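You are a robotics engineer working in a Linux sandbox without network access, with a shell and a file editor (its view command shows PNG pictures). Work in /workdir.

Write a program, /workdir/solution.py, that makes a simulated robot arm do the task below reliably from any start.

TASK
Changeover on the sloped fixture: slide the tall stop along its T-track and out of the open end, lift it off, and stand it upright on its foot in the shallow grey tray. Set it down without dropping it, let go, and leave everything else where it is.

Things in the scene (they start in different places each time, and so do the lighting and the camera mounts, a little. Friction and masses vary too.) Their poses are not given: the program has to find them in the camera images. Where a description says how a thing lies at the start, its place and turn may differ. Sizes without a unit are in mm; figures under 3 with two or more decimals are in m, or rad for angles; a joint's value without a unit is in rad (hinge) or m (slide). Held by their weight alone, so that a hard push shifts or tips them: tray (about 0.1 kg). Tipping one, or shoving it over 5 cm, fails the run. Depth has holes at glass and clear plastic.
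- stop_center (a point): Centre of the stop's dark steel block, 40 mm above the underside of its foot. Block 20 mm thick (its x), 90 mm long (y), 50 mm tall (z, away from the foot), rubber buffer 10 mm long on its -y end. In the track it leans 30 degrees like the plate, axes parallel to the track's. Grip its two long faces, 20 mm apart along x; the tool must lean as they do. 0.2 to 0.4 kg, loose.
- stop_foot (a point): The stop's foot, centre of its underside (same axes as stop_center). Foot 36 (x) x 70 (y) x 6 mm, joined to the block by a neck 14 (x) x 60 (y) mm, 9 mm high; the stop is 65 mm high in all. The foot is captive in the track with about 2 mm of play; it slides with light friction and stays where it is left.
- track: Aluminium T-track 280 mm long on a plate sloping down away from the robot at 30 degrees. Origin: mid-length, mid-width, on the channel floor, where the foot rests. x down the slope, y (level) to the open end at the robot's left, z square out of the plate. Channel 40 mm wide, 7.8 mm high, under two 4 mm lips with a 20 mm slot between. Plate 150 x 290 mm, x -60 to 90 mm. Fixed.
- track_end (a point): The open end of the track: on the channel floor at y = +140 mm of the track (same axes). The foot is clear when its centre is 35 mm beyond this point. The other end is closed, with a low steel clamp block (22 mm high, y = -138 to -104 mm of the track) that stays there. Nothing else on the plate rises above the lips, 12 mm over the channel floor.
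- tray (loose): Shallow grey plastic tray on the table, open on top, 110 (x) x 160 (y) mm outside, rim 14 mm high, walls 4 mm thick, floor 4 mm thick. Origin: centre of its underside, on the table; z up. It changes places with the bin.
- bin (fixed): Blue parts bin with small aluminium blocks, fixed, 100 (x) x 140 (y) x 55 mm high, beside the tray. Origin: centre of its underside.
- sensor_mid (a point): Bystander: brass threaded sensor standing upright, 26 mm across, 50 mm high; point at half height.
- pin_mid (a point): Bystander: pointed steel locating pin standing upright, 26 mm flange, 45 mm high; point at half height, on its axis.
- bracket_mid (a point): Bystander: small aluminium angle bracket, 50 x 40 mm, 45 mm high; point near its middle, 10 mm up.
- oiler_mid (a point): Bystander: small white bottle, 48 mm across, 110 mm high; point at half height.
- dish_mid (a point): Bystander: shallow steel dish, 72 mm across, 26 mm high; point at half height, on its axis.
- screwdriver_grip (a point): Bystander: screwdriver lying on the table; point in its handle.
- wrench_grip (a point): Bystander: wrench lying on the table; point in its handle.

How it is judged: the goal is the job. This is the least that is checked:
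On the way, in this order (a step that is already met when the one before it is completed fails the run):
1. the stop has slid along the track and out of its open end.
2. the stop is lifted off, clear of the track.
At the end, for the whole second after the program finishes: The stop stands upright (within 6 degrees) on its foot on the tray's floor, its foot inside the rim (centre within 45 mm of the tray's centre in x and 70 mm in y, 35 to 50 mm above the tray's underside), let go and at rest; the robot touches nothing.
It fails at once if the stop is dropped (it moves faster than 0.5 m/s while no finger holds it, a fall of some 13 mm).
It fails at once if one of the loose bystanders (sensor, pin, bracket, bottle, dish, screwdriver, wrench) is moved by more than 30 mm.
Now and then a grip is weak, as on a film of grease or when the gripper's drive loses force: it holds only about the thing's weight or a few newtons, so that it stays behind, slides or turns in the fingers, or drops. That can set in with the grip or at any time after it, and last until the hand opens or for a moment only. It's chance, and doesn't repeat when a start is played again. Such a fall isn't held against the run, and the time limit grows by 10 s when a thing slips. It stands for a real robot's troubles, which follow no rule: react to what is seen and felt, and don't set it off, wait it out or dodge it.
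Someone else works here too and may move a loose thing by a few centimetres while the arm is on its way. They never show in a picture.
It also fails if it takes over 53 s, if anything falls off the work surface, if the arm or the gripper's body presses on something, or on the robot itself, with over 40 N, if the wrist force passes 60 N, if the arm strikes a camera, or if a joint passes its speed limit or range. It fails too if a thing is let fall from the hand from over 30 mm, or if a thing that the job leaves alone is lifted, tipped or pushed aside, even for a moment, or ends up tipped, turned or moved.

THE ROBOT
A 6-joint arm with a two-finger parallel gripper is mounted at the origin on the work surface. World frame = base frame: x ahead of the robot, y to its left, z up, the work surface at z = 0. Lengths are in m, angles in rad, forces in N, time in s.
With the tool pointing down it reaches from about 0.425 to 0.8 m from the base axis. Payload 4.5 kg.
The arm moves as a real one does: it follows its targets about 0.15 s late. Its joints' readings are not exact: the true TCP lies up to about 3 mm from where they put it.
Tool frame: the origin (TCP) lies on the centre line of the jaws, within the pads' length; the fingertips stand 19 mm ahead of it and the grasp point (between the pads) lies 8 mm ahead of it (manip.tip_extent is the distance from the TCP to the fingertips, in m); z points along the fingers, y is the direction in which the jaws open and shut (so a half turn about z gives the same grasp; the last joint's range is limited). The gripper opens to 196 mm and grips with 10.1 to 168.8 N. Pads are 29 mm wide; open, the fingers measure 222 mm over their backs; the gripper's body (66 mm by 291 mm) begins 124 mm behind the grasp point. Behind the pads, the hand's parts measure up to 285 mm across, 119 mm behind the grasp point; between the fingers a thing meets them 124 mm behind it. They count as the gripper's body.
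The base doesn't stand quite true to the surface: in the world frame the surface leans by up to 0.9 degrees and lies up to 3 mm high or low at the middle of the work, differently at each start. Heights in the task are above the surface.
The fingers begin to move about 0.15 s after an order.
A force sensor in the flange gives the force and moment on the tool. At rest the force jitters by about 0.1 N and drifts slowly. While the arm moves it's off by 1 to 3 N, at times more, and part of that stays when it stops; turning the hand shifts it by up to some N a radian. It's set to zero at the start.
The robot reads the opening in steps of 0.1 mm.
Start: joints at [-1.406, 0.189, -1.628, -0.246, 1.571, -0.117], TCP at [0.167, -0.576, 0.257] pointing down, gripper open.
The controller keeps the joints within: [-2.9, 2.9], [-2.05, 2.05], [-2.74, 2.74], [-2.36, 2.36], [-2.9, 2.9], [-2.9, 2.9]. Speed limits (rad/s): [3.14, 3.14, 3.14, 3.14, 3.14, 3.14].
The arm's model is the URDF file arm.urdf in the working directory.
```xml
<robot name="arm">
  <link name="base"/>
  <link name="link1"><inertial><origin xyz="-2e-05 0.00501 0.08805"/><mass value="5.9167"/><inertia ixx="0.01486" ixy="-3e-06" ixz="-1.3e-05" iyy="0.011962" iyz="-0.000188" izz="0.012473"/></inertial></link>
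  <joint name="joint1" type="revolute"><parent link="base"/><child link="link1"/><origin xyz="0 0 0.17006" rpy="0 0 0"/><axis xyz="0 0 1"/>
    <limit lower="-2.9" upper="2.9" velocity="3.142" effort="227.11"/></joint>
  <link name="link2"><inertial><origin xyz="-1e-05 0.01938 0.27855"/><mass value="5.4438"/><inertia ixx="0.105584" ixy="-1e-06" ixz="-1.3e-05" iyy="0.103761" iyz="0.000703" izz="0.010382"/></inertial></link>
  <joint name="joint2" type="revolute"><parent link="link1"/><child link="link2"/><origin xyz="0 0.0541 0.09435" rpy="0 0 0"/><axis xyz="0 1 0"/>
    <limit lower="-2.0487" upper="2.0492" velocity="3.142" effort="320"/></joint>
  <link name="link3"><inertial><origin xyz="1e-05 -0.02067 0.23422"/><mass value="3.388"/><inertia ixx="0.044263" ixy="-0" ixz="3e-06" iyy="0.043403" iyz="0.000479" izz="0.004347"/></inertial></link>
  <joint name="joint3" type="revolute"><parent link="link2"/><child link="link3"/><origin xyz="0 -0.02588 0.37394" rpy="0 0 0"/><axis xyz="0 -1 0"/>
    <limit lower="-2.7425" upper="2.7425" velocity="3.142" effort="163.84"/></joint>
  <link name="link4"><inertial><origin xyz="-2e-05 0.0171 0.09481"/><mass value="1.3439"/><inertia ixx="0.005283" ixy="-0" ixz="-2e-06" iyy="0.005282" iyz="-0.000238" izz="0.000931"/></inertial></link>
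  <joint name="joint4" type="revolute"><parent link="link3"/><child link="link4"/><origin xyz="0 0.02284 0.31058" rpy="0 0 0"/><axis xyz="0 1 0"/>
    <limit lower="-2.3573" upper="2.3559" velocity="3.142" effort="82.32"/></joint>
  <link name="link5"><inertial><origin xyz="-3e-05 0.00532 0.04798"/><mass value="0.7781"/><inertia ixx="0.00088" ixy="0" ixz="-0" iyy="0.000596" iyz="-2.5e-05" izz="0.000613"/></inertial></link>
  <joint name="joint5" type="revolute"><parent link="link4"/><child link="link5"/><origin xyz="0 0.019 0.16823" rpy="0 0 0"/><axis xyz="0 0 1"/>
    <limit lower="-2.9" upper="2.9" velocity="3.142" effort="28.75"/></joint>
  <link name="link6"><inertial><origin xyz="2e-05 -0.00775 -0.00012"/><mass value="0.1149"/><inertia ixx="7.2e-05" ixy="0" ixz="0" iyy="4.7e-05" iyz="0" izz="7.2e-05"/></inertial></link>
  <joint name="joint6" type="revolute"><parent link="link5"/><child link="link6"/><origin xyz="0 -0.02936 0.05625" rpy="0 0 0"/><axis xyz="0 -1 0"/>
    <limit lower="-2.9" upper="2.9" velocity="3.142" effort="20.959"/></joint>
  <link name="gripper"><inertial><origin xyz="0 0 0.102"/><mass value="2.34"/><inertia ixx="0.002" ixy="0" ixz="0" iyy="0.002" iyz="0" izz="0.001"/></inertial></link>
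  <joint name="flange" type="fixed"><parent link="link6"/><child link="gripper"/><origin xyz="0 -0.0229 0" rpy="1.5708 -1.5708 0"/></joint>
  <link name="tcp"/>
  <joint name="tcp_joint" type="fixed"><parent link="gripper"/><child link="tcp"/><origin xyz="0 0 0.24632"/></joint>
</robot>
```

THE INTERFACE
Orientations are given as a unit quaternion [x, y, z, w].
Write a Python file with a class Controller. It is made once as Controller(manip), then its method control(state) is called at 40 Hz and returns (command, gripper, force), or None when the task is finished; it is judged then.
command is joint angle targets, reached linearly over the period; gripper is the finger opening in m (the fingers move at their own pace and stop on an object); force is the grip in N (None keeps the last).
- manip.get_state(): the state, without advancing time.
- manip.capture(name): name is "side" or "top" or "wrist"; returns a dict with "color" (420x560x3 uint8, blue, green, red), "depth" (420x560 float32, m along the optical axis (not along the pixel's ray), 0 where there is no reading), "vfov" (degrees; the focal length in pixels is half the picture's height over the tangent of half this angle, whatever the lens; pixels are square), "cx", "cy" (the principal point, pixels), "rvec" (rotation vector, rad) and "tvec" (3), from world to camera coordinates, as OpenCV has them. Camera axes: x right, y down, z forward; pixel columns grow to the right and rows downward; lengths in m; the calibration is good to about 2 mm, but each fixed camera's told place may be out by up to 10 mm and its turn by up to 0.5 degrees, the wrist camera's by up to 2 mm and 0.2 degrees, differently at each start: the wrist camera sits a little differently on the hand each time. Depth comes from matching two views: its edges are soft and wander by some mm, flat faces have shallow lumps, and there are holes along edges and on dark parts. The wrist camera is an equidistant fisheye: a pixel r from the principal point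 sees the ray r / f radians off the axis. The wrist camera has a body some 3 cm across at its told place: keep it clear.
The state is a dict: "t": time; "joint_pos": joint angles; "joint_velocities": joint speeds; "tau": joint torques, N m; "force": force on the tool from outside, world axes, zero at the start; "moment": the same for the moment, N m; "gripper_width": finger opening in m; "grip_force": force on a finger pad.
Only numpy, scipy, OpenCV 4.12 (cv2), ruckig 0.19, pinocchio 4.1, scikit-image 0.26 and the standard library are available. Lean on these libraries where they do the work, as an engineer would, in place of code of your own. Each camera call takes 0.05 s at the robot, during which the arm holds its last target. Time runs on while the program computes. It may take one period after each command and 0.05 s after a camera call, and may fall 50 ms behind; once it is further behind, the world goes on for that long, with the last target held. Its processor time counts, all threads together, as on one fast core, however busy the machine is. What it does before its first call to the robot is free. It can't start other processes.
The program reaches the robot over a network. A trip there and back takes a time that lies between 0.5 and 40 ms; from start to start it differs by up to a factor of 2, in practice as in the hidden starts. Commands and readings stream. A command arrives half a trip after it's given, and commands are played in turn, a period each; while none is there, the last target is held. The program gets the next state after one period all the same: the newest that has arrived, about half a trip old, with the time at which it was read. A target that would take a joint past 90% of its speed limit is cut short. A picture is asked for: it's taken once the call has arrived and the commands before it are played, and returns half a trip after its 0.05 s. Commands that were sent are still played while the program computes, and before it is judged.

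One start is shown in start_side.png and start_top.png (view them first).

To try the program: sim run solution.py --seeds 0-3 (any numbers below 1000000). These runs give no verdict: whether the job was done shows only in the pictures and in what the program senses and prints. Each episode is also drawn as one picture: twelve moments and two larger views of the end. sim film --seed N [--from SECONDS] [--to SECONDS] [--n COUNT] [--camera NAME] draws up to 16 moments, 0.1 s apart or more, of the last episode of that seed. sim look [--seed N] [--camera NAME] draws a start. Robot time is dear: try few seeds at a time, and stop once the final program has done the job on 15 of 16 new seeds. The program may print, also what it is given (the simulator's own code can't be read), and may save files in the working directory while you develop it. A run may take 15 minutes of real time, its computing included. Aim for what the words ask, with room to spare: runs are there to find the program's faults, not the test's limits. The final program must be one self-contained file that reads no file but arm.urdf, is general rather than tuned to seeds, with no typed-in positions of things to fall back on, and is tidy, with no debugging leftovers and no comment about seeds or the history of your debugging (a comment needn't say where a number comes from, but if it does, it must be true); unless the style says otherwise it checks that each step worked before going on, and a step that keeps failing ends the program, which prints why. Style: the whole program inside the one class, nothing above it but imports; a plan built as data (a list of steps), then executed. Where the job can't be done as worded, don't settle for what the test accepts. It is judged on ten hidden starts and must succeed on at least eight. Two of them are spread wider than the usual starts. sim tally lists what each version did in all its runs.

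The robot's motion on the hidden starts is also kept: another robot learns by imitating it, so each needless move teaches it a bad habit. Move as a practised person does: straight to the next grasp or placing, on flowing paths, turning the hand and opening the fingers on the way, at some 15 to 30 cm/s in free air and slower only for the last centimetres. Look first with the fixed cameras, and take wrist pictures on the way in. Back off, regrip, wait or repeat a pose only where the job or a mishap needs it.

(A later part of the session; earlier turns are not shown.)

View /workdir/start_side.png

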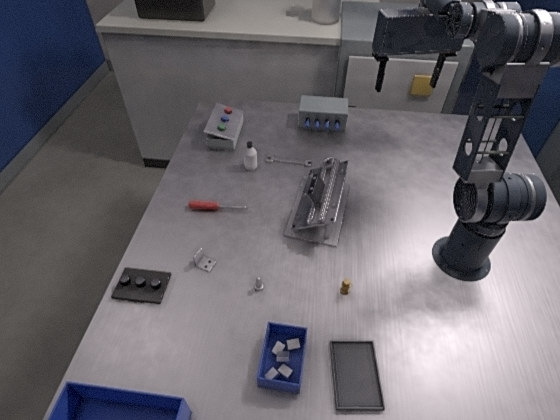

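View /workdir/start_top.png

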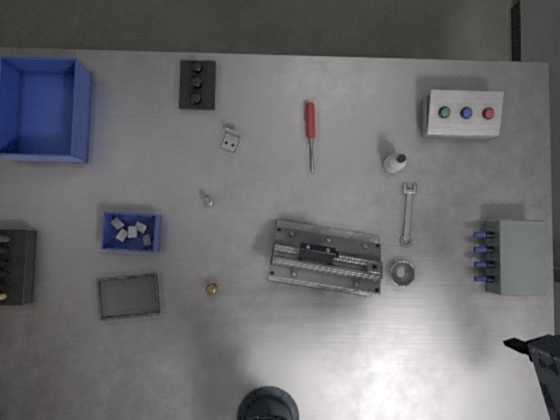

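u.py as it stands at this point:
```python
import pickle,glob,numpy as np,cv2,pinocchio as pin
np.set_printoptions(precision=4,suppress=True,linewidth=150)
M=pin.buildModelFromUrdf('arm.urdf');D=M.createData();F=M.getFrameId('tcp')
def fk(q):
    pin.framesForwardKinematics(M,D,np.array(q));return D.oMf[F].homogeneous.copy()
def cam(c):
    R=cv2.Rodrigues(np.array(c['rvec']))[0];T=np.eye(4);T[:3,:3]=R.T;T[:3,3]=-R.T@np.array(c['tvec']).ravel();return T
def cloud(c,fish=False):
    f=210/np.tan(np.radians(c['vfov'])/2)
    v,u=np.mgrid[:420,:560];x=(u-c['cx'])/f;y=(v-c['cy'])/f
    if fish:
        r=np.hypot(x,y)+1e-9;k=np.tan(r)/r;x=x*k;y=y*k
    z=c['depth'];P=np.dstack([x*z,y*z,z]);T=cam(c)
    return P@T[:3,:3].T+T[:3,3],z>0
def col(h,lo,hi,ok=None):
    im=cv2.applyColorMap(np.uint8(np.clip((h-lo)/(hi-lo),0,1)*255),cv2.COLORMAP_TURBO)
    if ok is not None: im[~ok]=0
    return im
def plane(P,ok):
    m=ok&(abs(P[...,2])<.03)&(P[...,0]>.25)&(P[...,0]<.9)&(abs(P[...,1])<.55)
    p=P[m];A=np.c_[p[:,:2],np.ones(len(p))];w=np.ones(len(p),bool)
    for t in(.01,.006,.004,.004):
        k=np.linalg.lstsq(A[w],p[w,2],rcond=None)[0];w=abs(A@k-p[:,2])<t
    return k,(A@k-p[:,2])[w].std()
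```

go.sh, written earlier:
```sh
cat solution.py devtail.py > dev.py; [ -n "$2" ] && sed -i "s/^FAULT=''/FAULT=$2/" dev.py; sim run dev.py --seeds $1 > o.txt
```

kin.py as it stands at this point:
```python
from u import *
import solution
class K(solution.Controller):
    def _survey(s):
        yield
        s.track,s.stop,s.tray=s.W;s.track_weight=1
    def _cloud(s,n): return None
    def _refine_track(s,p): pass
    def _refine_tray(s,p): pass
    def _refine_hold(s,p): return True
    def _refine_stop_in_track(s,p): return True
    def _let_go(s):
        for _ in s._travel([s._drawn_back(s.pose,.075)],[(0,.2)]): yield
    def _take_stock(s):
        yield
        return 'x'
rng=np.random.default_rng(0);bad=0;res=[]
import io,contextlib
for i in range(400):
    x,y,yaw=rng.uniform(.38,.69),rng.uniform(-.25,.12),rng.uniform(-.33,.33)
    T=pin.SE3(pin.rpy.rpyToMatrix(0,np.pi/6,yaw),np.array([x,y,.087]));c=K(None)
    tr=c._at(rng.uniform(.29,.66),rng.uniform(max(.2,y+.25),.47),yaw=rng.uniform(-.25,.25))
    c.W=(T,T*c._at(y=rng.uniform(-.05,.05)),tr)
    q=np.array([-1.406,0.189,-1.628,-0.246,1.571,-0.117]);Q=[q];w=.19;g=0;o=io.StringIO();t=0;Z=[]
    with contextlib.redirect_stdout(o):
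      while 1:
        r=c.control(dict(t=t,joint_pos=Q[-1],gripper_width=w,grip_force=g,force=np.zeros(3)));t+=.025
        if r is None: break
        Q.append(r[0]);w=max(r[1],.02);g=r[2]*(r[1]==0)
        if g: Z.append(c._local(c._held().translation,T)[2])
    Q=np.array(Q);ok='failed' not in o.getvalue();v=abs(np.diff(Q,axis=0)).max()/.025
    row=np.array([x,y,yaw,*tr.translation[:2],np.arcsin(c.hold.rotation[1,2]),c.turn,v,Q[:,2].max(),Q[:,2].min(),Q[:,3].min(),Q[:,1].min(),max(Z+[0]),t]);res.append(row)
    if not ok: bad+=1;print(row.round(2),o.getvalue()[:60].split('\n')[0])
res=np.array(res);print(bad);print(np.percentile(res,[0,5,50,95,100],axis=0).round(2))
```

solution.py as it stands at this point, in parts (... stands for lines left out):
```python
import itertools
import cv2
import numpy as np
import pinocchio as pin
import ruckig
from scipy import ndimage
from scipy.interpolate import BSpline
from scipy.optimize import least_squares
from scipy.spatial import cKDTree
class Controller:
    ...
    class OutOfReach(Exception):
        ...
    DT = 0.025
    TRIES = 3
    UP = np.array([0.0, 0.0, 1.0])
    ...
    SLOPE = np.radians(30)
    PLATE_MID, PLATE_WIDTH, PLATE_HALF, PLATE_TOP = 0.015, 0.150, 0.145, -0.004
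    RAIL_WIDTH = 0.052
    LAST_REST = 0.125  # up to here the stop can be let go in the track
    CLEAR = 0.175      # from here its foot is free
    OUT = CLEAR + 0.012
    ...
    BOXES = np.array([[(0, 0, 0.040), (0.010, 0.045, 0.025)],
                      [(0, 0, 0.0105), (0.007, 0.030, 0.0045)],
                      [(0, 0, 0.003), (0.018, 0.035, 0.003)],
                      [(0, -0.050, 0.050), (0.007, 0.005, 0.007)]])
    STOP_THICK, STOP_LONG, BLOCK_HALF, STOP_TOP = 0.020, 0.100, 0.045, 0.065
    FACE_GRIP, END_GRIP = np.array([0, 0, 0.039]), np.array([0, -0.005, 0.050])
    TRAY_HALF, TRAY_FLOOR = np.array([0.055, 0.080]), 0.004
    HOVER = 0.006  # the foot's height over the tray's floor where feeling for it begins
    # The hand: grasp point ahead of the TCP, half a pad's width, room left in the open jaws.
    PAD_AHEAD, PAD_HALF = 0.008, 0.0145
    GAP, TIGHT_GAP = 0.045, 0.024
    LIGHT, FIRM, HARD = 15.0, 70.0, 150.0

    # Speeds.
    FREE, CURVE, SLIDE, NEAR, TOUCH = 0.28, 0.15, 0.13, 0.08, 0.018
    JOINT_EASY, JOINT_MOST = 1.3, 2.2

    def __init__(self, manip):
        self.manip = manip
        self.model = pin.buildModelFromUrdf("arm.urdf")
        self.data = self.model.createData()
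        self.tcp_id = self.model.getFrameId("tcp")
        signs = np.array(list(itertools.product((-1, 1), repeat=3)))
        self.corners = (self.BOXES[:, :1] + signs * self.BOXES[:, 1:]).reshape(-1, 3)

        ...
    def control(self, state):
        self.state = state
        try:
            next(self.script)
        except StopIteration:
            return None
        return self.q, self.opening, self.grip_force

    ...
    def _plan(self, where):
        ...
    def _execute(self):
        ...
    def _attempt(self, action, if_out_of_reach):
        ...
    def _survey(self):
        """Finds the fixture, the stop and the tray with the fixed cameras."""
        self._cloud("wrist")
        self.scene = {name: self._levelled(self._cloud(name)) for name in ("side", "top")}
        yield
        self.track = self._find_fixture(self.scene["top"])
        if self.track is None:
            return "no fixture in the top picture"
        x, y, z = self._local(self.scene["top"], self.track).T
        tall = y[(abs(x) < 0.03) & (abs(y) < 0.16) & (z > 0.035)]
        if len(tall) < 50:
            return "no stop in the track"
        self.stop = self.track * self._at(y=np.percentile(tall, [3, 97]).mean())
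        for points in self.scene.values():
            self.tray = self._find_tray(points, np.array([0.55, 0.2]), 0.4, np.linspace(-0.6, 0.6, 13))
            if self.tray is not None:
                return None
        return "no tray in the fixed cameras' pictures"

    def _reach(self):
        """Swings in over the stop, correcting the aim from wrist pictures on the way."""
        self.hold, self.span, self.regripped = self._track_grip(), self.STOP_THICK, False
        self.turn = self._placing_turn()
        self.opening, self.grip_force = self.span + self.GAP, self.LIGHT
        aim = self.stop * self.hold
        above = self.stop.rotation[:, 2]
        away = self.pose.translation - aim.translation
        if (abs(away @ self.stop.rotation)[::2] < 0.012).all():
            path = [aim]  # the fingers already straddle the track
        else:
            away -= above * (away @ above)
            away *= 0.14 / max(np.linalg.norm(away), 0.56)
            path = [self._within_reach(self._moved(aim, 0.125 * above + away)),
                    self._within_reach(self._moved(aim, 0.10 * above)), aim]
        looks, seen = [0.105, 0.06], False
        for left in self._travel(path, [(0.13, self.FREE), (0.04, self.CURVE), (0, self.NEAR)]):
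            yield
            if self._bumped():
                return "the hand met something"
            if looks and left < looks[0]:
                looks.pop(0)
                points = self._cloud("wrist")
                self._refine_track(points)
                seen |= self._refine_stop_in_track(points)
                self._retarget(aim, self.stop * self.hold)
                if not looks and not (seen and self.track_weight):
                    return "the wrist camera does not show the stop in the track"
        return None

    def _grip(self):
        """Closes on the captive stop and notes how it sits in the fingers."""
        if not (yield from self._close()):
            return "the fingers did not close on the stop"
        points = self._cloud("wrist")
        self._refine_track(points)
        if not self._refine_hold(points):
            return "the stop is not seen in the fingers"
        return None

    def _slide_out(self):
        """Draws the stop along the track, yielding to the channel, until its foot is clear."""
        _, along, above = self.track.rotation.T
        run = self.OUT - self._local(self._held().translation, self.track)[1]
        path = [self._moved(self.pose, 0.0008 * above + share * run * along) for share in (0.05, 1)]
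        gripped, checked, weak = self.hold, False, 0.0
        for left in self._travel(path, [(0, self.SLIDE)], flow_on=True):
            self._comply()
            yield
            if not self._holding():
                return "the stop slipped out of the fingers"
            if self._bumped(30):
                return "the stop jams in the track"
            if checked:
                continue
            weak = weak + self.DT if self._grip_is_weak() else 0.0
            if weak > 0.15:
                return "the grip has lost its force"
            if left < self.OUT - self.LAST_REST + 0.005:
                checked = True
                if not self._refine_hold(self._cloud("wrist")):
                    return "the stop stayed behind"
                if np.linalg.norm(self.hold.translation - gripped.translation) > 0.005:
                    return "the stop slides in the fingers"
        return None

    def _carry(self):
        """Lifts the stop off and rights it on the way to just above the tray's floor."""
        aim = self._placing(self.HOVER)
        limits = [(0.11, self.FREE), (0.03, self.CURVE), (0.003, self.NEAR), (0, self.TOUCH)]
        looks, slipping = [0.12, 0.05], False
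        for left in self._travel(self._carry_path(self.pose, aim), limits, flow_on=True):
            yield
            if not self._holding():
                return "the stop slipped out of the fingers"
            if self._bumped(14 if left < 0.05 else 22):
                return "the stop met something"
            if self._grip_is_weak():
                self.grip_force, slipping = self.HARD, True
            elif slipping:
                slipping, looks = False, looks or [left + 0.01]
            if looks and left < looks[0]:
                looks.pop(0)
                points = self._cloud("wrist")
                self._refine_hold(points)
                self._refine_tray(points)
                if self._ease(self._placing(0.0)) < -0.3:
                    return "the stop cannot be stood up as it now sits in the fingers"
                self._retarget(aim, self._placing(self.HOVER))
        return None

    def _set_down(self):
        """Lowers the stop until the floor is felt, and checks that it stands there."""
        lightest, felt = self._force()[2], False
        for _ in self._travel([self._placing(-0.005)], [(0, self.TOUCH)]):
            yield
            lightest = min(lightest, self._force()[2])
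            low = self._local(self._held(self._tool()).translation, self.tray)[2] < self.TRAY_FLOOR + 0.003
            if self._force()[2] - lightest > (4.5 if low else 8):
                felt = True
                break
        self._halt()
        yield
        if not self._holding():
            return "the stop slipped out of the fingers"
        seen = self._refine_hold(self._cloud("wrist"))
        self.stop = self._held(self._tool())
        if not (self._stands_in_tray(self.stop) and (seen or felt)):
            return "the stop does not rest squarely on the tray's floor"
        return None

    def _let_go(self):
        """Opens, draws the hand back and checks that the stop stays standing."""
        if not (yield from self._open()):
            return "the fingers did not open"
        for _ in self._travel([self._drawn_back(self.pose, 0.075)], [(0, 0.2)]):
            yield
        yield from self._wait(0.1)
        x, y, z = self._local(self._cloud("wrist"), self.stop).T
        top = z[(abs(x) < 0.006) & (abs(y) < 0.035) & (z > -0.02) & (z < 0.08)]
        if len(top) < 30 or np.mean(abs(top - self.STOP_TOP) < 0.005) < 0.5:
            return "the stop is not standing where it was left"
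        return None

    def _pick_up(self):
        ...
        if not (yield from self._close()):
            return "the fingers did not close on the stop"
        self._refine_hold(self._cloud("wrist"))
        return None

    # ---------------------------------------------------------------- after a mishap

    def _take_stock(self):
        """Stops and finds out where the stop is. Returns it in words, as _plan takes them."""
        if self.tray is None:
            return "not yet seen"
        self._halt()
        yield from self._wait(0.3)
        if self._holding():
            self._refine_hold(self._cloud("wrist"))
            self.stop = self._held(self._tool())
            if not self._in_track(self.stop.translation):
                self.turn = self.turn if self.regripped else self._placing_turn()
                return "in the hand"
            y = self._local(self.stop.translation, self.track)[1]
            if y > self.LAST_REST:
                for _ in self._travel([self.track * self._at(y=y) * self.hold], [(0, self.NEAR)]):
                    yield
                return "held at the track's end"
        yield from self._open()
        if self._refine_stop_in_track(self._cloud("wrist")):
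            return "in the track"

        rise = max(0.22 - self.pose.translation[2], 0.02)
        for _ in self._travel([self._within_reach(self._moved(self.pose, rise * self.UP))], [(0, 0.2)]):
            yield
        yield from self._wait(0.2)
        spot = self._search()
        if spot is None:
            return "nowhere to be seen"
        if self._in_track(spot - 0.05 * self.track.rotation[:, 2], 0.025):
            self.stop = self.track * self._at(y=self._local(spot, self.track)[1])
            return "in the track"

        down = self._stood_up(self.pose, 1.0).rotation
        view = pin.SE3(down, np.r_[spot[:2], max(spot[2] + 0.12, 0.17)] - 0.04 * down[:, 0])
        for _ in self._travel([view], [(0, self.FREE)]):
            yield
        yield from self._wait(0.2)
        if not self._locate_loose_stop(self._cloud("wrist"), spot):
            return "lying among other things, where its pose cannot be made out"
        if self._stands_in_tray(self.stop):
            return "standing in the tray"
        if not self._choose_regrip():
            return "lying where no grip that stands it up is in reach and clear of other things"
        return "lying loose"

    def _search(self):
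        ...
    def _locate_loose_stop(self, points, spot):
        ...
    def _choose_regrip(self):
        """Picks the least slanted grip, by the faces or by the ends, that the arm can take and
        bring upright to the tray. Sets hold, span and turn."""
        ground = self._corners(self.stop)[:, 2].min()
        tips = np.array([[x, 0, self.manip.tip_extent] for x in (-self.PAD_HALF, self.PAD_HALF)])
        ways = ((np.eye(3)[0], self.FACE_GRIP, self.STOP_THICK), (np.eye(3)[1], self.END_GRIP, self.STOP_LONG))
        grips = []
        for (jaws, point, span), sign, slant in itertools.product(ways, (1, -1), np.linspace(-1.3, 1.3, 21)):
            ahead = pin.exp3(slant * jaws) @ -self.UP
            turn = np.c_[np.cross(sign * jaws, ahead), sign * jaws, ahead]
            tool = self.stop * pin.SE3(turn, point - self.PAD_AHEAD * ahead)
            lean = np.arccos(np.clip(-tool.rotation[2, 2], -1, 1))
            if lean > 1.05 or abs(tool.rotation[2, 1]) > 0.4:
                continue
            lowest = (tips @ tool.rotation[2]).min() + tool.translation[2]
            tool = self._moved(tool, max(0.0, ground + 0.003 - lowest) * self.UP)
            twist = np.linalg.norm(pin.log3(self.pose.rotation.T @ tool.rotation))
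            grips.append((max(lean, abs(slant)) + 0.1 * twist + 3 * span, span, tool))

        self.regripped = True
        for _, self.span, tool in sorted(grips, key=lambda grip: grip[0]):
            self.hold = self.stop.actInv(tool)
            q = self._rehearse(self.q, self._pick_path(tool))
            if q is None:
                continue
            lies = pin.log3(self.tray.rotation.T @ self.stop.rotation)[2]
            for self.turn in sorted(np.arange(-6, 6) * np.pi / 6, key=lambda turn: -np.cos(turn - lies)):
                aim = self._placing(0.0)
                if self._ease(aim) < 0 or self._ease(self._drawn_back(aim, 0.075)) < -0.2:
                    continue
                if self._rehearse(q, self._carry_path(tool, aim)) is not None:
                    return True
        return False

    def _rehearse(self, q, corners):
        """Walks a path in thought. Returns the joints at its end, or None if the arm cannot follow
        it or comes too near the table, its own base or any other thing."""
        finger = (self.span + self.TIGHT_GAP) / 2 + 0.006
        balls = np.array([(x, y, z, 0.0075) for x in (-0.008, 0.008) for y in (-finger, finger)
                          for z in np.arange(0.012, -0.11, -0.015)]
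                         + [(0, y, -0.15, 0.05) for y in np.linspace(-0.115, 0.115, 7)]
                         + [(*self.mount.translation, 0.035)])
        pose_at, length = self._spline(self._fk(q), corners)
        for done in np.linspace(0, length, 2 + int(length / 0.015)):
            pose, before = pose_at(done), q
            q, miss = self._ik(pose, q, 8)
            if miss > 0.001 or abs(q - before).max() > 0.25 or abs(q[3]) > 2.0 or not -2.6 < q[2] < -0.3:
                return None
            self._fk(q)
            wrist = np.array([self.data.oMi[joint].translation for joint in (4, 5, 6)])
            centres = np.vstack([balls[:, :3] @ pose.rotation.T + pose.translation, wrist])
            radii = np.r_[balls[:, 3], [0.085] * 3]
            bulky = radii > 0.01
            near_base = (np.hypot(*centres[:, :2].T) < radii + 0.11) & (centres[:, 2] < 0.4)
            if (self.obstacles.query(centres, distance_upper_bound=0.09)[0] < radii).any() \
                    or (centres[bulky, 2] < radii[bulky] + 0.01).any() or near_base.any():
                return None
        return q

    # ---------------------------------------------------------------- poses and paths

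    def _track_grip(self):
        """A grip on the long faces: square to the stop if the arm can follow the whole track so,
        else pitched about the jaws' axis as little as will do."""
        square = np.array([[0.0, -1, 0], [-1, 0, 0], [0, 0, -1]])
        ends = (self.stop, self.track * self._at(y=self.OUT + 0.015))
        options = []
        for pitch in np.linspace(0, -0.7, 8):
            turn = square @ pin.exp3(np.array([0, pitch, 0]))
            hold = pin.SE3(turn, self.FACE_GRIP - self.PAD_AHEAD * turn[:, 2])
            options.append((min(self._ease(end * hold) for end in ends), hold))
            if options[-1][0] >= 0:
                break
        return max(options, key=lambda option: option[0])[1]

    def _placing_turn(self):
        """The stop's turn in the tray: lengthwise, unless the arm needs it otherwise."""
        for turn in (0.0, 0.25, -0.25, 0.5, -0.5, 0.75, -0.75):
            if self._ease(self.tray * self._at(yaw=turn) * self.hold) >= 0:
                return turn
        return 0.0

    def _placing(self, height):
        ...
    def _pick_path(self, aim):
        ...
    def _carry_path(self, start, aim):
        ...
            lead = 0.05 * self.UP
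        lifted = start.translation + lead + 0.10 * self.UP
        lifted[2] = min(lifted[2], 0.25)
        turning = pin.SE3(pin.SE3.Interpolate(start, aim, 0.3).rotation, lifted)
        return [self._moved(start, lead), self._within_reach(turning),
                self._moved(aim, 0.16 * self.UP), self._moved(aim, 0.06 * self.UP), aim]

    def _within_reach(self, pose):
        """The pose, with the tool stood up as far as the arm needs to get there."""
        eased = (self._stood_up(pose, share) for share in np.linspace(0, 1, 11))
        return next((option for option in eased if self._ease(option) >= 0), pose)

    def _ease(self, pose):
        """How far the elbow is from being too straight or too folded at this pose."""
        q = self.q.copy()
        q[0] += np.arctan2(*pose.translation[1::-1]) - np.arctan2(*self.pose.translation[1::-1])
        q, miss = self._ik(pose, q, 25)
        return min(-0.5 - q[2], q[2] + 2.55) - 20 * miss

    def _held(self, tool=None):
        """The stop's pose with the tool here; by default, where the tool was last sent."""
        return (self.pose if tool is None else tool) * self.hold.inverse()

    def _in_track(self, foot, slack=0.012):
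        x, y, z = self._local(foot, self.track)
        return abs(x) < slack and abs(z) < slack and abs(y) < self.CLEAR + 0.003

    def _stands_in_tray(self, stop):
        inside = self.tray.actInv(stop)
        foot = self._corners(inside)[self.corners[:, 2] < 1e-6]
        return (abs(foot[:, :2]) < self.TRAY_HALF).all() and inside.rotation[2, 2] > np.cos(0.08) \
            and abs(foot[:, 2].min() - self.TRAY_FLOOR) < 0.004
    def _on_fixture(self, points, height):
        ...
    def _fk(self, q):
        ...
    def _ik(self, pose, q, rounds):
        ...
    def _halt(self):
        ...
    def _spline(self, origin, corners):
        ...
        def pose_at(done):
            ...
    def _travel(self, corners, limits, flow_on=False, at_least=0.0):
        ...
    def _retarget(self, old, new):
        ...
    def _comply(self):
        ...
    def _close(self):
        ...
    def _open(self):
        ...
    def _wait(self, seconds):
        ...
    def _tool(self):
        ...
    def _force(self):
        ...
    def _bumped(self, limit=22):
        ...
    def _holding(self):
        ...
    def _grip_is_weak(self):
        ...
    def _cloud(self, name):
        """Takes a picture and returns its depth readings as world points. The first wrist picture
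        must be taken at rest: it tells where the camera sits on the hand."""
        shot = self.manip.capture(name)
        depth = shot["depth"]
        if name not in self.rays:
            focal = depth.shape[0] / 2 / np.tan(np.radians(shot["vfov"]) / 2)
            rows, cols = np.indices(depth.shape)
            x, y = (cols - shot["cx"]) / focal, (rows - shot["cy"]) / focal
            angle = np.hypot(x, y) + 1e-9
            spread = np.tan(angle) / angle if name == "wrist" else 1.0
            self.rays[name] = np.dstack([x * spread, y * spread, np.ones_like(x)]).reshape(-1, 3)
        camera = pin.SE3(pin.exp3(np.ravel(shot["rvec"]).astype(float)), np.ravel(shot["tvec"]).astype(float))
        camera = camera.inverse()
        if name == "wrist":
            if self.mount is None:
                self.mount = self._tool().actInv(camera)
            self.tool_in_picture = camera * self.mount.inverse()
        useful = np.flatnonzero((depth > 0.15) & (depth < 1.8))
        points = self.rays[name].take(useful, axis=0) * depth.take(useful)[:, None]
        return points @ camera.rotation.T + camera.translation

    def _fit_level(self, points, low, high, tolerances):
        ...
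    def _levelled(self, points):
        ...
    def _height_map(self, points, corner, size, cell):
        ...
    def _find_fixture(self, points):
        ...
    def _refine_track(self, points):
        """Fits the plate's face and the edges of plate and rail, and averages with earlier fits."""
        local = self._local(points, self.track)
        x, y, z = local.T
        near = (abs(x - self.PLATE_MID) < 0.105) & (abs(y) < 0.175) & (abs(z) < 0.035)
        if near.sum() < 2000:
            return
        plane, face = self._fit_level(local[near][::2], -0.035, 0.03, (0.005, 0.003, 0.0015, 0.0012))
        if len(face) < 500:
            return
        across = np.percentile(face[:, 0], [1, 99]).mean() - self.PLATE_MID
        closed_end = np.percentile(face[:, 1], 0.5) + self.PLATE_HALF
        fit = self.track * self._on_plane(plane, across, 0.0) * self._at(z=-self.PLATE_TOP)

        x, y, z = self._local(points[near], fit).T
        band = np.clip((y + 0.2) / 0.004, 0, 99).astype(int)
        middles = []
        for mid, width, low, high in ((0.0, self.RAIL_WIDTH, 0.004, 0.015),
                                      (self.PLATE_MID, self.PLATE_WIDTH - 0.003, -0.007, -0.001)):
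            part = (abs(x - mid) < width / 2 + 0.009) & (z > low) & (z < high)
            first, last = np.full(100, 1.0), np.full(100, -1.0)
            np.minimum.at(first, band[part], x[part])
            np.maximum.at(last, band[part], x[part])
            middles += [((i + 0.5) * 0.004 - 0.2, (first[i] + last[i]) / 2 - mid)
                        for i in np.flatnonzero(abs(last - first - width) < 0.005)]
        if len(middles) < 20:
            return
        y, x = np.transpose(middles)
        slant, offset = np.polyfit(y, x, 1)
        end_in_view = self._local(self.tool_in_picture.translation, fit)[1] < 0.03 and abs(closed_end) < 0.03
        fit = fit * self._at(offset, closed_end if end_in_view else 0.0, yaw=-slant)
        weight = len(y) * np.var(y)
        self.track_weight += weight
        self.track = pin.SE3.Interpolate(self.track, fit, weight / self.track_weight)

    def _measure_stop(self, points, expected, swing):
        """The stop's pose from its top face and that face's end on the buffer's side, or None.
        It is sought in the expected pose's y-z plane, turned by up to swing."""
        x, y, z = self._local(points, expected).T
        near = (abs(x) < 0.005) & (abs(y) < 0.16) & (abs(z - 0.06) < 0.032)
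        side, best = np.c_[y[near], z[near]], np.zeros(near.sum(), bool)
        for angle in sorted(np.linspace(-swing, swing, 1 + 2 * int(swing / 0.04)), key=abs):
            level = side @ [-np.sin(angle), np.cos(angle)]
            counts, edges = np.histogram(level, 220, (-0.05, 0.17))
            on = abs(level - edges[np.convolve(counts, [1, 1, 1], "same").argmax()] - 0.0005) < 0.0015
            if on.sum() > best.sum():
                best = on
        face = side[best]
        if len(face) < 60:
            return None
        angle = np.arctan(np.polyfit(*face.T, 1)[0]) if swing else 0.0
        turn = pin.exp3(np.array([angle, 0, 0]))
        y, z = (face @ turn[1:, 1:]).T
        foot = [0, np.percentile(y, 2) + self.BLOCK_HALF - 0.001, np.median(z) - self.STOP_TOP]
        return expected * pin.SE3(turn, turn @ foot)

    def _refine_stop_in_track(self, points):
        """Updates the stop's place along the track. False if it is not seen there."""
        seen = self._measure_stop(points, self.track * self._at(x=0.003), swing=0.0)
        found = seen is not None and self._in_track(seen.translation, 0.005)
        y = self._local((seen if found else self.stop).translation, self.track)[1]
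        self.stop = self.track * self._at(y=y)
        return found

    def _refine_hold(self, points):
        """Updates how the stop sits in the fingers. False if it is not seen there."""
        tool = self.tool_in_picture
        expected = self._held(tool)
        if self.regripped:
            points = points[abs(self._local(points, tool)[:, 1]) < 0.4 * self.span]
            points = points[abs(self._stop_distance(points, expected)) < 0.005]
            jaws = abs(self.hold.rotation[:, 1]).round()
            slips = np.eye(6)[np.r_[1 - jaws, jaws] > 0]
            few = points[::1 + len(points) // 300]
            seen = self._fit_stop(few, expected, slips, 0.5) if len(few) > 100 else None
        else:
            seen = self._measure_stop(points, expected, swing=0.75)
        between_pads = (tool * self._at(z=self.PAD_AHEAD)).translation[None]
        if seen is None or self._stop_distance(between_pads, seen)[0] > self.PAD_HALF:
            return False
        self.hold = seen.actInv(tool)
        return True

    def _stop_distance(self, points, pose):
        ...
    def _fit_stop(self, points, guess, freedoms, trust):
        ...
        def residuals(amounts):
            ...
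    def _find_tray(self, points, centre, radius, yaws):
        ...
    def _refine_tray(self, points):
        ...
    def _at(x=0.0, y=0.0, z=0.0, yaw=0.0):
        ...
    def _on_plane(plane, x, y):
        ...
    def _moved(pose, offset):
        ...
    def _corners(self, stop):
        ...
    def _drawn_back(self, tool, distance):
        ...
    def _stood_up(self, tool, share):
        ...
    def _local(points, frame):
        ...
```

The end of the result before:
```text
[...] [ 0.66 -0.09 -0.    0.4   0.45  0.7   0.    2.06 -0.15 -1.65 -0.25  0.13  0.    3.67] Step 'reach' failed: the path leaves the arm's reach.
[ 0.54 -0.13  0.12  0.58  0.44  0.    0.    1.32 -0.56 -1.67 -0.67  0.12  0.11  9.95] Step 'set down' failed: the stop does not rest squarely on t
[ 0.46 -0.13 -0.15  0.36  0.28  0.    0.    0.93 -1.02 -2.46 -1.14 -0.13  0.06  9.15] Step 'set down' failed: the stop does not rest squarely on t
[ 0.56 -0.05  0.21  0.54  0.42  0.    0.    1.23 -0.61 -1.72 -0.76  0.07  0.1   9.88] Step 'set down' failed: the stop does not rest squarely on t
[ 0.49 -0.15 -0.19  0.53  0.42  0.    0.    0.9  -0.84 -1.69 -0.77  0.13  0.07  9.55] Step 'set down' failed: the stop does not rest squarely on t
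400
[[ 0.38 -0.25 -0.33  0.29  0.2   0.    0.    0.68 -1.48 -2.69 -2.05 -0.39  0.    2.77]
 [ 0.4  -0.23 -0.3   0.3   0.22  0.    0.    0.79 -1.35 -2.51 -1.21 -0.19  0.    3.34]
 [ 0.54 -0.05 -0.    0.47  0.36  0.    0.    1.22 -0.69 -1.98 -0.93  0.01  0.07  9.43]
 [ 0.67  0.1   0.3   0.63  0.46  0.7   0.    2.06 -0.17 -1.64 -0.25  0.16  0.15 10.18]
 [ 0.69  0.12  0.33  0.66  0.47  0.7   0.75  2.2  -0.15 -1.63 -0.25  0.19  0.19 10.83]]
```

```bash
cd /workdir; cat > t5.py <<'E'
from u import *
exec(open('v5.py').read().split('ims=[]')[0])
for x in (.64,.66,.68,.70):
  for y in (-.2,-.08,.05):
    s=''
    for yaw in (-.25,0,.25):
        R=Ro.from_euler('ZY',[yaw,np.pi/6]).as_matrix();o=np.array([x,y,.087]);Rt=np.c_[-R[:,1],-R[:,0],-R[:,2]]
        f=lambda l:max(reach(o+R@[0,yy,.039]-.008*(Rt@Ro.from_euler('y',l).as_matrix())[:,2],Rt@Ro.from_euler('y',l).as_matrix()) for yy in (0,.2))
        s+='  | '+' '.join('%.0f'%(1e3*f(l)) for l in (.9,.6,.3,0,-.3,-.6,-.9))
    print(x,y,s)
E
python3 t5.py
```

```text
0.64 -0.2   | 752 736 720 701 693 698 705  | 643 648 654 677 708 735 761  | 515 545 599 657 711 759 802
0.64 -0.08   | 797 768 736 700 661 641 634  | 703 691 680 667 675 687 700  | 592 600 611 649 686 720 751
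0.64 0.05   | 858 815 768 716 659 599 566  | 778 752 724 692 657 648 645  | 681 673 665 656 675 691 708
0.66 -0.2   | 771 755 739 720 710 714 720  | 661 666 673 696 726 752 777  | 532 563 618 676 729 777 819
0.66 -0.08   | 815 786 755 719 680 658 649  | 720 709 698 685 693 704 717  | 607 617 629 668 705 738 768
0.66 0.05   | 874 833 787 735 678 618 583  | 794 768 741 710 676 666 663  | 695 688 682 675 694 710 726
0.68 -0.2   | 789 774 758 739 728 730 735  | 679 685 691 714 744 769 793  | 549 581 638 695 747 794 836
0.68 -0.08   | 833 804 773 738 699 675 665  | 737 727 717 704 711 722 734  | 622 634 647 687 723 756 786
0.68 0.05   | 891 850 805 754 697 637 600  | 809 785 759 729 695 685 680  | 709 703 699 694 713 729 745
0.7 -0.2   | 808 793 777 758 745 747 750  | 697 703 710 733 762 786 809  | 566 599 657 714 766 812 853
0.7 -0.08   | 851 823 792 757 718 692 681  | 754 744 735 723 730 740 751  | 638 650 665 706 742 774 804
0.7 0.05   | 908 868 823 772 716 657 617  | 825 802 776 747 714 703 698  | 723 719 715 713 732 748 764
```

```bash
cd /workdir; python3 - <<'E'
s=open('solution.py').read()
def R(a,b):
    global s
    assert s.count(a)==1,(s.count(a),a)
    s=s.replace(a,b)
def between(a,b,new):
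    global s
    i=s.index(a);j=s.index(b,i);s=s[:i]+new+s[j:]
between('    def _track_grip(self)','    def _placing_turn','''    def _track_grip(self):
        """A grip on the long faces: square to the stop if the arm can follow the whole track so.
        Else it is pitched about the jaws' axis as little as will do, and at the very limit of the
        arm's reach it also leans the stop back within its play."""
        square = np.array([[0.0, -1, 0], [-1, 0, 0], [0, 0, -1]])
        ends = (self.stop, self.track * self._at(y=self.OUT + 0.015))
        options = []
        for roll, pitch in itertools.product((0.0, -0.035), np.arange(-8, 5) * 0.1):
            turn = square @ pin.exp3(np.array([0, pitch, 0]))
            hold = pin.SE3(turn, self.FACE_GRIP - self.PAD_AHEAD * turn[:, 2])
            hold = pin.SE3(pin.exp3(np.array([0, roll, 0])), np.zeros(3)) * hold
            strain = max(0.0, -min(self._ease(end * hold) for end in ends))
            options.append(((strain / 0.01) ** 2 + abs(pitch) + 40 * abs(roll), hold))
        return min(options, key=lambda option: option[0])[1]

''')
between('    def _within_reach(self','    def _held','''    def _within_reach(self, pose):
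        """The pose, with the tool stood up as far as the arm needs to get there."""
        eased = (self._stood_up(pose, share) for share in np.linspace(0, 1, 21))
        return next((option for option in eased if self._ease(option) >= 0), pose)

    def _ease(self, tool):
        """How far joint 4 lies, at this pose, inside the comfortable range of distances from the
        shoulder. Negative means that the elbow is too straight or too folded."""
        links = np.array([placement.translation for placement in self.model.jointPlacements])
        hand = self.model.frames[self.tcp_id].placement.translation
        shoulder = (links[1, 2] + links[2, 2]) * self.UP
        aside, wrist_length = links[2:6, 1].sum(), links[5, 2] + links[6, 2]
        wrist = tool.translation + (links[6, 1] + hand[1]) * tool.rotation[:, 2]
        bearing = np.arctan2(wrist[1], wrist[0]) - np.arcsin(aside / max(np.hypot(*wrist[:2]), aside))
        left = np.array([-np.sin(bearing), np.cos(bearing), 0])
        outward = np.cross(tool.rotation[:, 2], left)
        stretch = np.linalg.norm(wrist - wrist_length * outward / np.linalg.norm(outward) - aside * left - shoulder)
        return min(links[3, 2] + links[4, 2] - 0.024 - stretch, stretch - 0.21)

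''')
R('self._ease(self._placing(0.0)) < -0.3','self._ease(self._placing(0.0)) < -0.04')
R('0.075)) < -0.2','0.075)) < -0.012')
open('solution.py','w').write(s)
k=open('kin.py').read()
k=k.replace("    def _take_stock","    def _stands_in_tray(s,p): return True\n    def _take_stock").replace("rng.uniform(.29,.66),rng.uniform(max(.2,y+.25),.47)","rng.uniform(.29,.66),rng.uniform(max(.2,y+.25),.47)")
k=k.replace("o.getvalue()[:60].split('\\n')[0]","o.getvalue()[:20],round(max(-c._ease(e*c.hold) for e in (c.W[1],T*c._at(y=.19)))+.6605,3)")
open('kin.py','w').write(k)
E
python3 kin.py
```

```text
[ 0.69  0.04 -0.01  0.45  0.45  0.8   0.    1.82 -0.39 -2.38 -2.31  0.1   0.06  9.58] Step 'carry' failed: 0.672
[ 0.69 -0.12 -0.22  0.43  0.4   0.8   0.    1.11 -0.15 -1.63 -0.25  0.16  0.    4.02] Step 'reach' failed: 0.69
[ 0.67 -0.24 -0.29  0.3   0.38  0.2   0.25  2.05 -0.18 -1.63 -0.25  0.17  0.    3.1 ] Step 'reach' failed: 0.719
[ 0.69 -0.24 -0.09  0.41  0.31 -0.4   0.    1.16 -0.15 -1.67 -0.27  0.15  0.    4.88] Step 'slide out' fai 0.701
[ 0.66 -0.19 -0.27  0.65  0.38  0.2   0.    1.   -0.15 -1.64 -0.25  0.16  0.    3.45] Step 'reach' failed: 0.695
[ 0.67  0.09  0.2   0.44  0.45  0.1   0.    1.1  -0.15 -1.77 -0.25  0.01  0.    4.55] Step 'reach' failed: 0.684
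[ 0.66 -0.19 -0.16  0.53  0.4   0.    0.    1.06 -0.15 -1.64 -0.25  0.16  0.    3.52] Step 'reach' failed: 0.693
[ 0.68 -0.19 -0.27  0.4   0.37  0.7   0.25  1.49 -0.18 -1.63 -0.25  0.17  0.    3.47] Step 'reach' failed: 0.701
[ 0.67 -0.13 -0.12  0.3   0.39  0.1   0.    1.06 -0.15 -1.65 -0.25  0.15  0.    3.65] Step 'reach' failed: 0.69
[ 0.68 -0.21 -0.08  0.48  0.38 -0.2   0.    1.13 -0.17 -1.66 -0.25  0.15  0.    3.7 ] Step 'reach' failed: 0.695
[ 0.68 -0.17 -0.04  0.35  0.29 -0.1   0.    1.06 -0.15 -1.68 -0.25  0.13  0.    3.97] Step 'reach' failed: 0.687
[ 0.65 -0.21 -0.3   0.6   0.32  0.2   0.    0.99 -0.15 -1.63 -0.25  0.18  0.    3.47] Step 'reach' failed: 0.69
[ 0.67 -0.22 -0.09  0.63  0.28 -0.2   0.    1.14 -0.15 -1.66 -0.25  0.15  0.    5.78] Step 'slide out' fai 0.686
[ 0.69  0.06  0.15  0.32  0.45  0.1   0.    1.12 -0.15 -1.76 -0.25  0.03  0.    4.05] Step 'reach' failed: 0.697
[ 0.54 -0.19 -0.28  0.3   0.21  0.    0.    1.45 -0.59 -2.41 -0.45 -0.39  0.06  7.48] Step 'carry' failed: 0.609
[ 0.68 -0.22 -0.11  0.45  0.33 -0.1   0.    1.65 -0.16 -1.66 -0.25  0.15  0.    3.4 ] Step 'reach' failed: 0.705
16
[[ 0.38 -0.25 -0.33  0.29  0.2  -0.4   0.    0.68 -1.48 -2.67 -2.31 -0.39  0.    3.1 ]
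 [ 0.4  -0.23 -0.3   0.3   0.22 -0.1   0.    0.79 -1.35 -2.51 -1.22 -0.18  0.06  9.23]
 [ 0.54 -0.05 -0.    0.47  0.36  0.    0.    1.21 -0.69 -2.   -0.94  0.    0.07 10.24]
 [ 0.67  0.1   0.3   0.63  0.46  0.3   0.    2.   -0.39 -1.67 -0.53  0.15  0.15 11.05]
 [ 0.69  0.12  0.33  0.66  0.47  0.8   0.25  2.17 -0.15 -1.63 -0.25  0.18  0.19 11.58]]
```

```bash
cd /workdir; python3 - <<'E'
s=open('solution.py').read()
def R(a,b):
    global s
    assert s.count(a)==1,(s.count(a),a)
    s=s.replace(a,b)
R('''            if self._ease(self.tray * self._at(yaw=turn) * self.hold) >= 0:
''','''            aim = self.tray * self._at(yaw=turn) * self.hold
            if self._ease(aim) >= 0 and abs(self._ik(aim, self.q, 30)[0][3]) < self.WRIST_FOLD:
''')
R('abs(q[3]) > 2.0 or not -2.6 < q[2] < -0.3:','abs(q[3]) > self.WRIST_FOLD or self._ease(pose) < -0.016:')
R('''    JOINT_EASY, JOINT_MOST = 1.3, 2.2
''','''    JOINT_EASY, JOINT_MOST = 1.3, 2.2

    WRIST_FOLD = 1.9  # the most that joint 4 is asked to bend
''')
open('solution.py','w').write(s)
E
python3 kin.py | grep -v "'reach'\|'slide"; F() { grep -vE '~>|printed|drawn' o.txt; }
sh go.sh 21; F
for p in "0.4" "-0.8"; do sed "s/itertools.product((0.0, -0.035), np.arange(-8, 5) \* 0.1)/[(-0.035,$p)]/" solution.py | cat - devtail.py > dev.py; sim run dev.py --seeds 7 > o.txt; F; done
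```

```text
[ 0.54 -0.19 -0.28  0.3   0.21  0.    0.    1.45 -0.59 -2.41 -0.45 -0.39  0.06  7.48] Step 'carry' failed: 0.609
15
[[ 0.38 -0.25 -0.33  0.29  0.2  -0.4   0.    0.68 -1.48 -2.67 -1.81 -0.39  0.    3.1 ]
 [ 0.4  -0.23 -0.3   0.3   0.22 -0.1   0.    0.79 -1.35 -2.51 -1.22 -0.18  0.06  9.23]
 [ 0.54 -0.05 -0.    0.47  0.36  0.    0.    1.21 -0.69 -2.   -0.94  0.    0.07 10.25]
 [ 0.67  0.1   0.3   0.63  0.46  0.3   0.    2.   -0.39 -1.67 -0.53  0.15  0.15 11.05]
 [ 0.69  0.12  0.33  0.66  0.47  0.8   0.5   2.17 -0.15 -1.63 -0.25  0.18  0.19 11.58]]
seed 21: ran (12.56 s, 0.1 s of it while the program computed)
  peaks (forces smoothed over 0.04 s; joint_speed as a share of its limit): {'wrist_N': 6.48, 'joint_speed': 0.54}
      3.66 ~track [ -4.9 -13.3  -1.8] [ 0.4  0.7 -1.6]
      3.66 ~stop True [-3.7 -7.7 -1.5]
      4.02 ~track [-0.2  0.  -0.2] [-0.  0.  0.]
      4.02 ~stop True [-0.2 -0.1 -0.2]
      5.32 ~track [-0.1  0.  -0.2] [-0. -0. -0.]
      5.32 ~hold True [-0.  -1.  -0.8] [ 0.7 -0.  -0. ]
      6.14 ~hold True [-0.   0.2  0. ] [ 0.3 -0.  -0. ]
      7.92 ~hold True [-0.   0.3 -0.1] [-0.4 -0.  -0. ]
      7.92 ~tray [9.  3.  1.4] [-0.2  0.8 -3.4]
      8.45 ~hold True [-0.  -0.2  0. ] [ 0.4 -0.  -0. ]
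      8.45 ~tray [-0.  -0.  -0.4] [ 0. -0. -0.]
      9.98 ~hold True [-0.   0.3  0.2] [ 0.2 -0.  -0. ]
    Done: the stop stands in the tray.
      11.21 end logs/1799221930963906857.pkl stop in tray [0.5 0.5 4.6] [ 0.2 -0.1 -0. ]
1 run
seed 7: ran (12.23 s, 0.1 s of it while the program computed)
  peaks (forces smoothed over 0.04 s; joint_speed as a share of its limit): {'wrist_N': 11.14, 'joint_speed': 0.37}
      2.98 ~track [ 2.3 11.2  0.6] [ 0.1 -0.5  1.5]
      2.98 ~stop True [1.6 4.6 0.6]
      3.33 ~track [ 0.6 -0.5 -0.1] [ 0.1  0.  -0.5]
      3.33 ~stop True [ 0.8  2.3 -0. ]
      4.67 ~track [-0.6 -0.  -0.2] [0.  0.  0.2]
      4.67 ~hold True [-0.   0.3 -0.6] [-0.2 -0.  -0. ]
      5.59 ~hold True [-0.  -1.3 -0. ] [ 0. -0. -0.]
      7.59 ~hold True [-0.   1.3  0.1] [-0.1 -0.  -0. ]
      7.59 ~tray [0.  0.  5.4] [ 1.1 -0.4 -0. ]
      8.12 ~hold True [-0.  -1.2 -0.1] [ 0. -0. -0.]
      8.12 ~tray [-0.   0.  -0.2] [0.  0.  3.4]
      9.65 ~hold True [-0.   1.   0.1] [-0.1 -0.  -0. ]
    Done: the stop stands in the tray.
      10.88 end logs/1799221958654601810.pkl stop in tray [0.8 1.1 3.7] [-0.1 -0.1  0. ]
1 run
seed 7: stopped at 6.43 s: the force at the wrist passed 60 N (6.43 s, 0.09 s of it while the program computed)
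  peaks (forces smoothed over 0.04 s; joint_speed as a share of its limit): {'wrist_N': 63.35, 'joint_speed': 0.24}
      3.00 ~track [ 2.6 23.2  0.4] [ 0.1 -0.3  1.4]
      3.00 ~stop True [2.3 3.7 0.5]
      3.38 ~track [-0.5 13.  -0.2] [-0.  -0.1  0. ]
      3.38 ~stop True [-0.5 -0.1 -0.2]
      4.68 ~track [-0.1  1.2 -0.1] [-0. -0. -0.]
      4.68 ~hold True [ 0.  20.2 32.7] [42.3 -0.  -0. ]
      5.68 ~hold False [ 0.  0. -0.] [-0. -0. -0.]
    Step 'slide out' failed: the stop stayed behind.
      6.03 ~hold False [ 0.  0. -0.] [-0. -0. -0.]
    The stop is in the hand.
    Step 'carry' failed: the stop met something.
1 run
```

```bash
cd /workdir; python3 - <<'E'
s=open('solution.py').read()
def R(a,b,n=1):
    global s
    assert s.count(a)==n,(s.count(a),a)
    s=s.replace(a,b)
def between(a,b,new):
    global s
    i=s.index(a);j=s.index(b,i);s=s[:i]+new+s[j:]
R('np.arange(-8, 5) * 0.1','np.arange(-6, 5) * 0.1')
R('''        looks, seen = [0.105, 0.06], False
''','''        looks, seen = [0.105, 0.06], False
        if self.hold.rotation[1, 2] > 0.25:
            looks.insert(0, 0.19)  # pitched forward, the camera loses the closed end early
''')
R('''        closed_end = np.percentile(face[:, 1], 0.5) + self.PLATE_HALF
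        fit = self.track * self._on_plane''','''        face = face @ self.track.rotation.T + self.track.translation
        fit = self.track * self._on_plane''')
between('        end_in_view =','    def _measure_stop','''        fit = fit * self._at(x=offset, yaw=-slant)
        weight = len(y) * np.var(y)
        self.track_weight += weight
        self.track = pin.SE3.Interpolate(self.track, fit, weight / self.track_weight)

        end = np.percentile(self._local(face, self.track)[:, 1], 0.5)
        beyond = (self.tool_in_picture * self.mount).actInv(self.track * self._at(y=end - 0.015)).translation
        if beyond[1] / beyond[2] > self.rays["wrist"][:, 1].reshape(-1, 560)[0].max() \\
                and abs(end + self.PLATE_HALF) < 0.035:
            self.track = self.track * self._at(y=end + self.PLATE_HALF)

''')
R('''        if beyond[1] / beyond[2] > self.rays["wrist"][:, 1].reshape(-1, 560)[0].max() \\
                and abs(end + self.PLATE_HALF) < 0.035:
''','''        in_view = beyond[1] / beyond[2] > self.rays["wrist"][0, :, 1].max()
        if in_view and abs(end + self.PLATE_HALF) < 0.035:
''')
R("np.ones_like(x)]).reshape(-1, 3)","np.ones_like(x)])")
R("self.rays[name].take(useful","self.rays[name].reshape(-1, 3).take(useful")
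R('''"""Fits the plate's face and the edges of plate and rail, and averages with earlier fits."""''','''"""Fits the plate's face and the edges of plate and rail, and averages with earlier fits.
        The track's place along its length comes from the plate's closed end, if that is in view."""''')
R('''        for angle in sorted(np.linspace(-swing, swing, 1 + 2 * int(swing / 0.04)), key=abs):
''','''        eye = self._local((self.tool_in_picture * self.mount).translation, expected)[1:] - [0, self.STOP_TOP]
        for angle in sorted(np.linspace(-swing, swing, 1 + 2 * int(swing / 0.04)), key=abs):
            if eye @ [-np.sin(angle), np.cos(angle)] < 0.35 * np.linalg.norm(eye):
                continue  # seen edge-on, a face cannot be told from the smear at a depth edge
''')
R('''    def _refine_hold(self, points):
        """Updates how the stop sits in the fingers. False if it is not seen there."""''','''    def _refine_hold(self, points, captive=False):
        """Updates how the stop sits in the fingers. False if it is not seen there. A stop that is
        captive in the track cannot have turned."""''')
R('swing=0.75)','swing=0.0 if captive else 0.75)')
R('''        if not self._refine_hold(points):
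''','''        if not self._refine_hold(points, captive=True):
''')
between('            if checked:\n','        return None\n\n    def _carry','''            weak = weak + self.DT if self._grip_is_weak() else 0.0
            if weak > (0.0 if checked else 0.15):
                return "the grip has gone weak"
            if not checked and left < self.OUT - self.LAST_REST + 0.005:
                checked = True
                if not self._refine_hold(self._cloud("wrist"), captive=True):
                    return "the stop stayed behind"
                slip = self.hold.translation[1] - gripped.translation[1]
                if abs(slip) > 0.006:
                    return "the stop slides in the fingers"
                self.shift[:3] += max(slip, 0.0) * along
''')
R('''            self._refine_hold(self._cloud("wrist"))
            self.stop = self._held(self._tool())
            if not self._in_track''','''            captive = self._in_track(self._held(self._tool()).translation)
            self._refine_hold(self._cloud("wrist"), captive)
            self.stop = self._held(self._tool())
            if not self._in_track''')
between('''            if y > self.LAST_REST:''','''        yield from self._open()
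        if self._refine_stop''','''            if y > self.LAST_REST:
                weak = self._grip_is_weak()
                safe = self.track * self._at(y=self.LAST_REST - 0.01 if weak else y)
                for _ in self._travel([safe * self.hold], [(0, 0.04)]):
                    yield
                    if self._bumped():
                        self._halt()
                        return "caught on the track's end"
                if not weak:
                    return "held at the track's end"
''')
open('solution.py','w').write(s)
E
sed -i 's/def _refine_hold(s,p): return/def _refine_hold(s,p,captive=0): return/' kin.py; python3 kin.py | tail -6;  F() { grep -vE '~>|printed|drawn' o.txt; }
sed "s/itertools.product((0.0, -0.035), np.arange(-6, 5) \* 0.1)/[(-0.035,-0.6)]/" solution.py | cat - devtail.py > dev.py; sim run dev.py --seeds 7,9 > o.txt; F; sh go.sh 7 "('slide out',0.85,0.12,0.0215)"; F
```

```text
15
[[ 0.38 -0.25 -0.33  0.29  0.2  -0.4   0.    0.68 -1.48 -2.67 -1.88 -0.39  0.    3.1 ]
 [ 0.4  -0.23 -0.3   0.3   0.22 -0.1   0.    0.79 -1.35 -2.51 -1.22 -0.18  0.06  9.23]
 [ 0.54 -0.05 -0.    0.47  0.36  0.    0.    1.21 -0.69 -2.   -0.94  0.    0.07 10.25]
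 [ 0.67  0.1   0.3   0.63  0.46  0.3   0.    2.   -0.37 -1.67 -0.53  0.15  0.15 11.05]
 [ 0.69  0.12  0.33  0.66  0.47  0.6   0.5   2.18 -0.15 -1.63 -0.25  0.18  0.19 11.58]]
seed 7: ran (13.98 s, 0.12 s of it while the program computed)
  peaks (forces smoothed over 0.04 s; joint_speed as a share of its limit): {'wrist_N': 9.2, 'joint_speed': 0.32}
      2.56 ~track [2.7 6.9 1.2] [ 0.1 -0.5  1.4]
      2.56 ~stop False [2.  0.  1.2]
      3.06 ~track [-0.3 -0.  -0.5] [ 0.   0.1 -0.1]
      3.06 ~stop True [-0.2  4.7 -0.5]
      3.42 ~track [-0.1  0.  -0.1] [-0.   0.   0.1]
      3.42 ~stop True [-0.1 -1.  -0.2]
      4.72 ~track [-0.1 -0.  -0.1] [ 0.  0. -0.]
      4.72 ~hold True [-0.  -0.5 -0.7] [ 0. -0.  0.]
      5.62 ~hold True [-0.  -0.   0.4] [ 0. -0. -0.]
    Step 'slide out' failed: the grip has gone weak.
      6.00 ~hold True [-0.  -0.7 -0.5] [ 0. -0. -0.]
      6.33 ~stop True [0.1 0.6 0.1]
    The stop is in the track.
      6.41 ~track [-0.1  0.  -0.1] [0. 0. 0.]
      6.41 ~stop True [-0.1 -0.4 -0.1]
      6.48 ~track [-0.1  0.  -0. ] [-0.  0.  0.]
      6.48 ~stop True [-0.1  0.1 -0. ]
      6.56 ~track [-0. -0. -0.] [0. 0. 0.]
      6.56 ~stop True [-0.1  0.3 -0. ]
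      7.19 ~track [-0.  0. -0.] [-0.  0.  0.]
      7.19 ~hold True [-0.  -0.7 -0.4] [ 0. -0. -0.]
      7.27 ~hold True [-0.  -0.4 -0.1] [ 0. -0. -0.]
      9.44 ~hold True [-0.   2.1  1. ] [ 1.6 -0.  -0. ]
      9.44 ~tray [3.  3.  5.4] [ 1.  -0.3 -0. ]
      9.95 ~hold True [-0.   0.5  0.4] [ 0.8 -0.  -0. ]
      9.95 ~tray [ 0.  -0.  -0.2] [ 0. -0.  0.]
      11.40 ~hold True [-0.  0. -0.] [ 0.1 -0.  -0. ]
    Done: the stop stands in the tray.
      12.62 end logs/1799222082489038562.pkl stop in tray [0.6 0.5 6. ] [ 0.1 -0.1 28.6]
seed 9: ran (12.79 s, 0.12 s of it while the program computed)
  peaks (forces smoothed over 0.04 s; joint_speed as a share of its limit): {'wrist_N': 9.01, 'joint_speed': 0.42}; upsets: ['tray was moved 22 mm at 8.1 s']
      3.01 ~track [-8.  -0.2 -6.5] [-0.   0.5 -0.7]
      3.01 ~stop False [-7.5  0.1 -6.5]
      3.52 ~track [-0.3 -0.  -0.1] [ 0.   0.  -0.1]
      3.52 ~stop True [-0.3 -0.2 -0.1]
      3.87 ~track [-0.1  0.  -0.1] [-0.   0.  -0.1]
      3.87 ~stop True [-0.1  0.1 -0.1]
      5.19 ~track [-0.1  0.  -0.1] [-0.  0. -0.]
      5.19 ~hold True [-0.  -0.8 -0.5] [-0. -0. -0.]
      6.08 ~hold True [-0.  -0.5 -0.1] [-0. -0. -0.]
      8.20 ~hold True [-0.   1.8  0.9] [ 1.6 -0.  -0. ]
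      8.20 ~tray [-18.  -15.   -1.1] [-0.3  0.6 -3.4]
      8.76 ~hold True [-0.  -0.6 -0.2] [-0.3 -0.  -0. ]
      8.76 ~tray [ 3.   0.  -0.3] [ 0.  0. -0.]
      10.21 ~hold True [-0.   0.4  0.3] [ 0.5 -0.  -0. ]
    Done: the stop stands in the tray.
      11.43 end logs/1799222082787968451.pkl stop in tray [0.2 0.9 5.7] [ 0.6 -0.1  0. ]
2 run
seed 7: ran (14.2 s, 0.1 s of it while the program computed)
  peaks (forces smoothed over 0.04 s; joint_speed as a share of its limit): {'wrist_N': 10.69, 'joint_speed': 0.39}
      2.96 ~track [2.  9.2 0.6] [ 0.1 -0.5  1.6]
      2.96 ~stop True [1.2 5.  0.7]
      3.31 ~track [ 0.   0.3 -0.1] [-0.  -0.  -0.2]
      3.31 ~stop True [ 0.1  0.5 -0.1]
      4.64 ~track [-0.1 -0.  -0.1] [ 0.  0. -0.]
      4.64 ~hold True [-0.  -0.8 -0.6] [ 0. -0. -0.]
      5.52 FAULT
      5.57 ~hold True [-0.  -0.5 -0.1] [ 0. -0. -0.]
    Step 'slide out' failed: the grip has gone weak.
      5.99 ~hold True [-0.  -6.2 -1.7] [ 0. -0. -0.]
      6.33 ~stop True [-0.  -0.2  0.7]
    The stop is in the track.
      6.40 ~track [-0.2 -0.  -0.2] [0.  0.  0.1]
      6.40 ~stop True [-0.3 -0.5 -0.1]
      6.48 ~track [-0.1 -0.  -0.1] [0. 0. 0.]
      6.48 ~stop True [-0.1  0.5 -0.1]
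      7.28 ~track [-0.1 -0.  -0.1] [ 0.  0. -0.]
      7.28 ~hold True [-0.  -0.9 -0.4] [-0. -0. -0.]
      7.36 ~hold True [-0.   0.4  0.1] [ 0. -0. -0.]
      9.54 ~hold True [-0.  -0.6 -0.2] [-0.1 -0.  -0. ]
      9.54 ~tray [ 3.  -0.   5.6] [ 1.1 -0.4  0. ]
      10.07 ~hold True [-0.   0.5  0.2] [ 0. -0. -0.]
      10.07 ~tray [ 0.  -0.  -0.3] [0. 0. 0.]
      11.62 ~hold True [-0.  -0.9 -0.1] [-0.1 -0.  -0. ]
    Done: the stop stands in the tray.
      12.85 end logs/1799222112860667553.pkl stop in tray [ 0.8 -0.5  3.2] [-0.  -0.1 -0. ]
1 run
```

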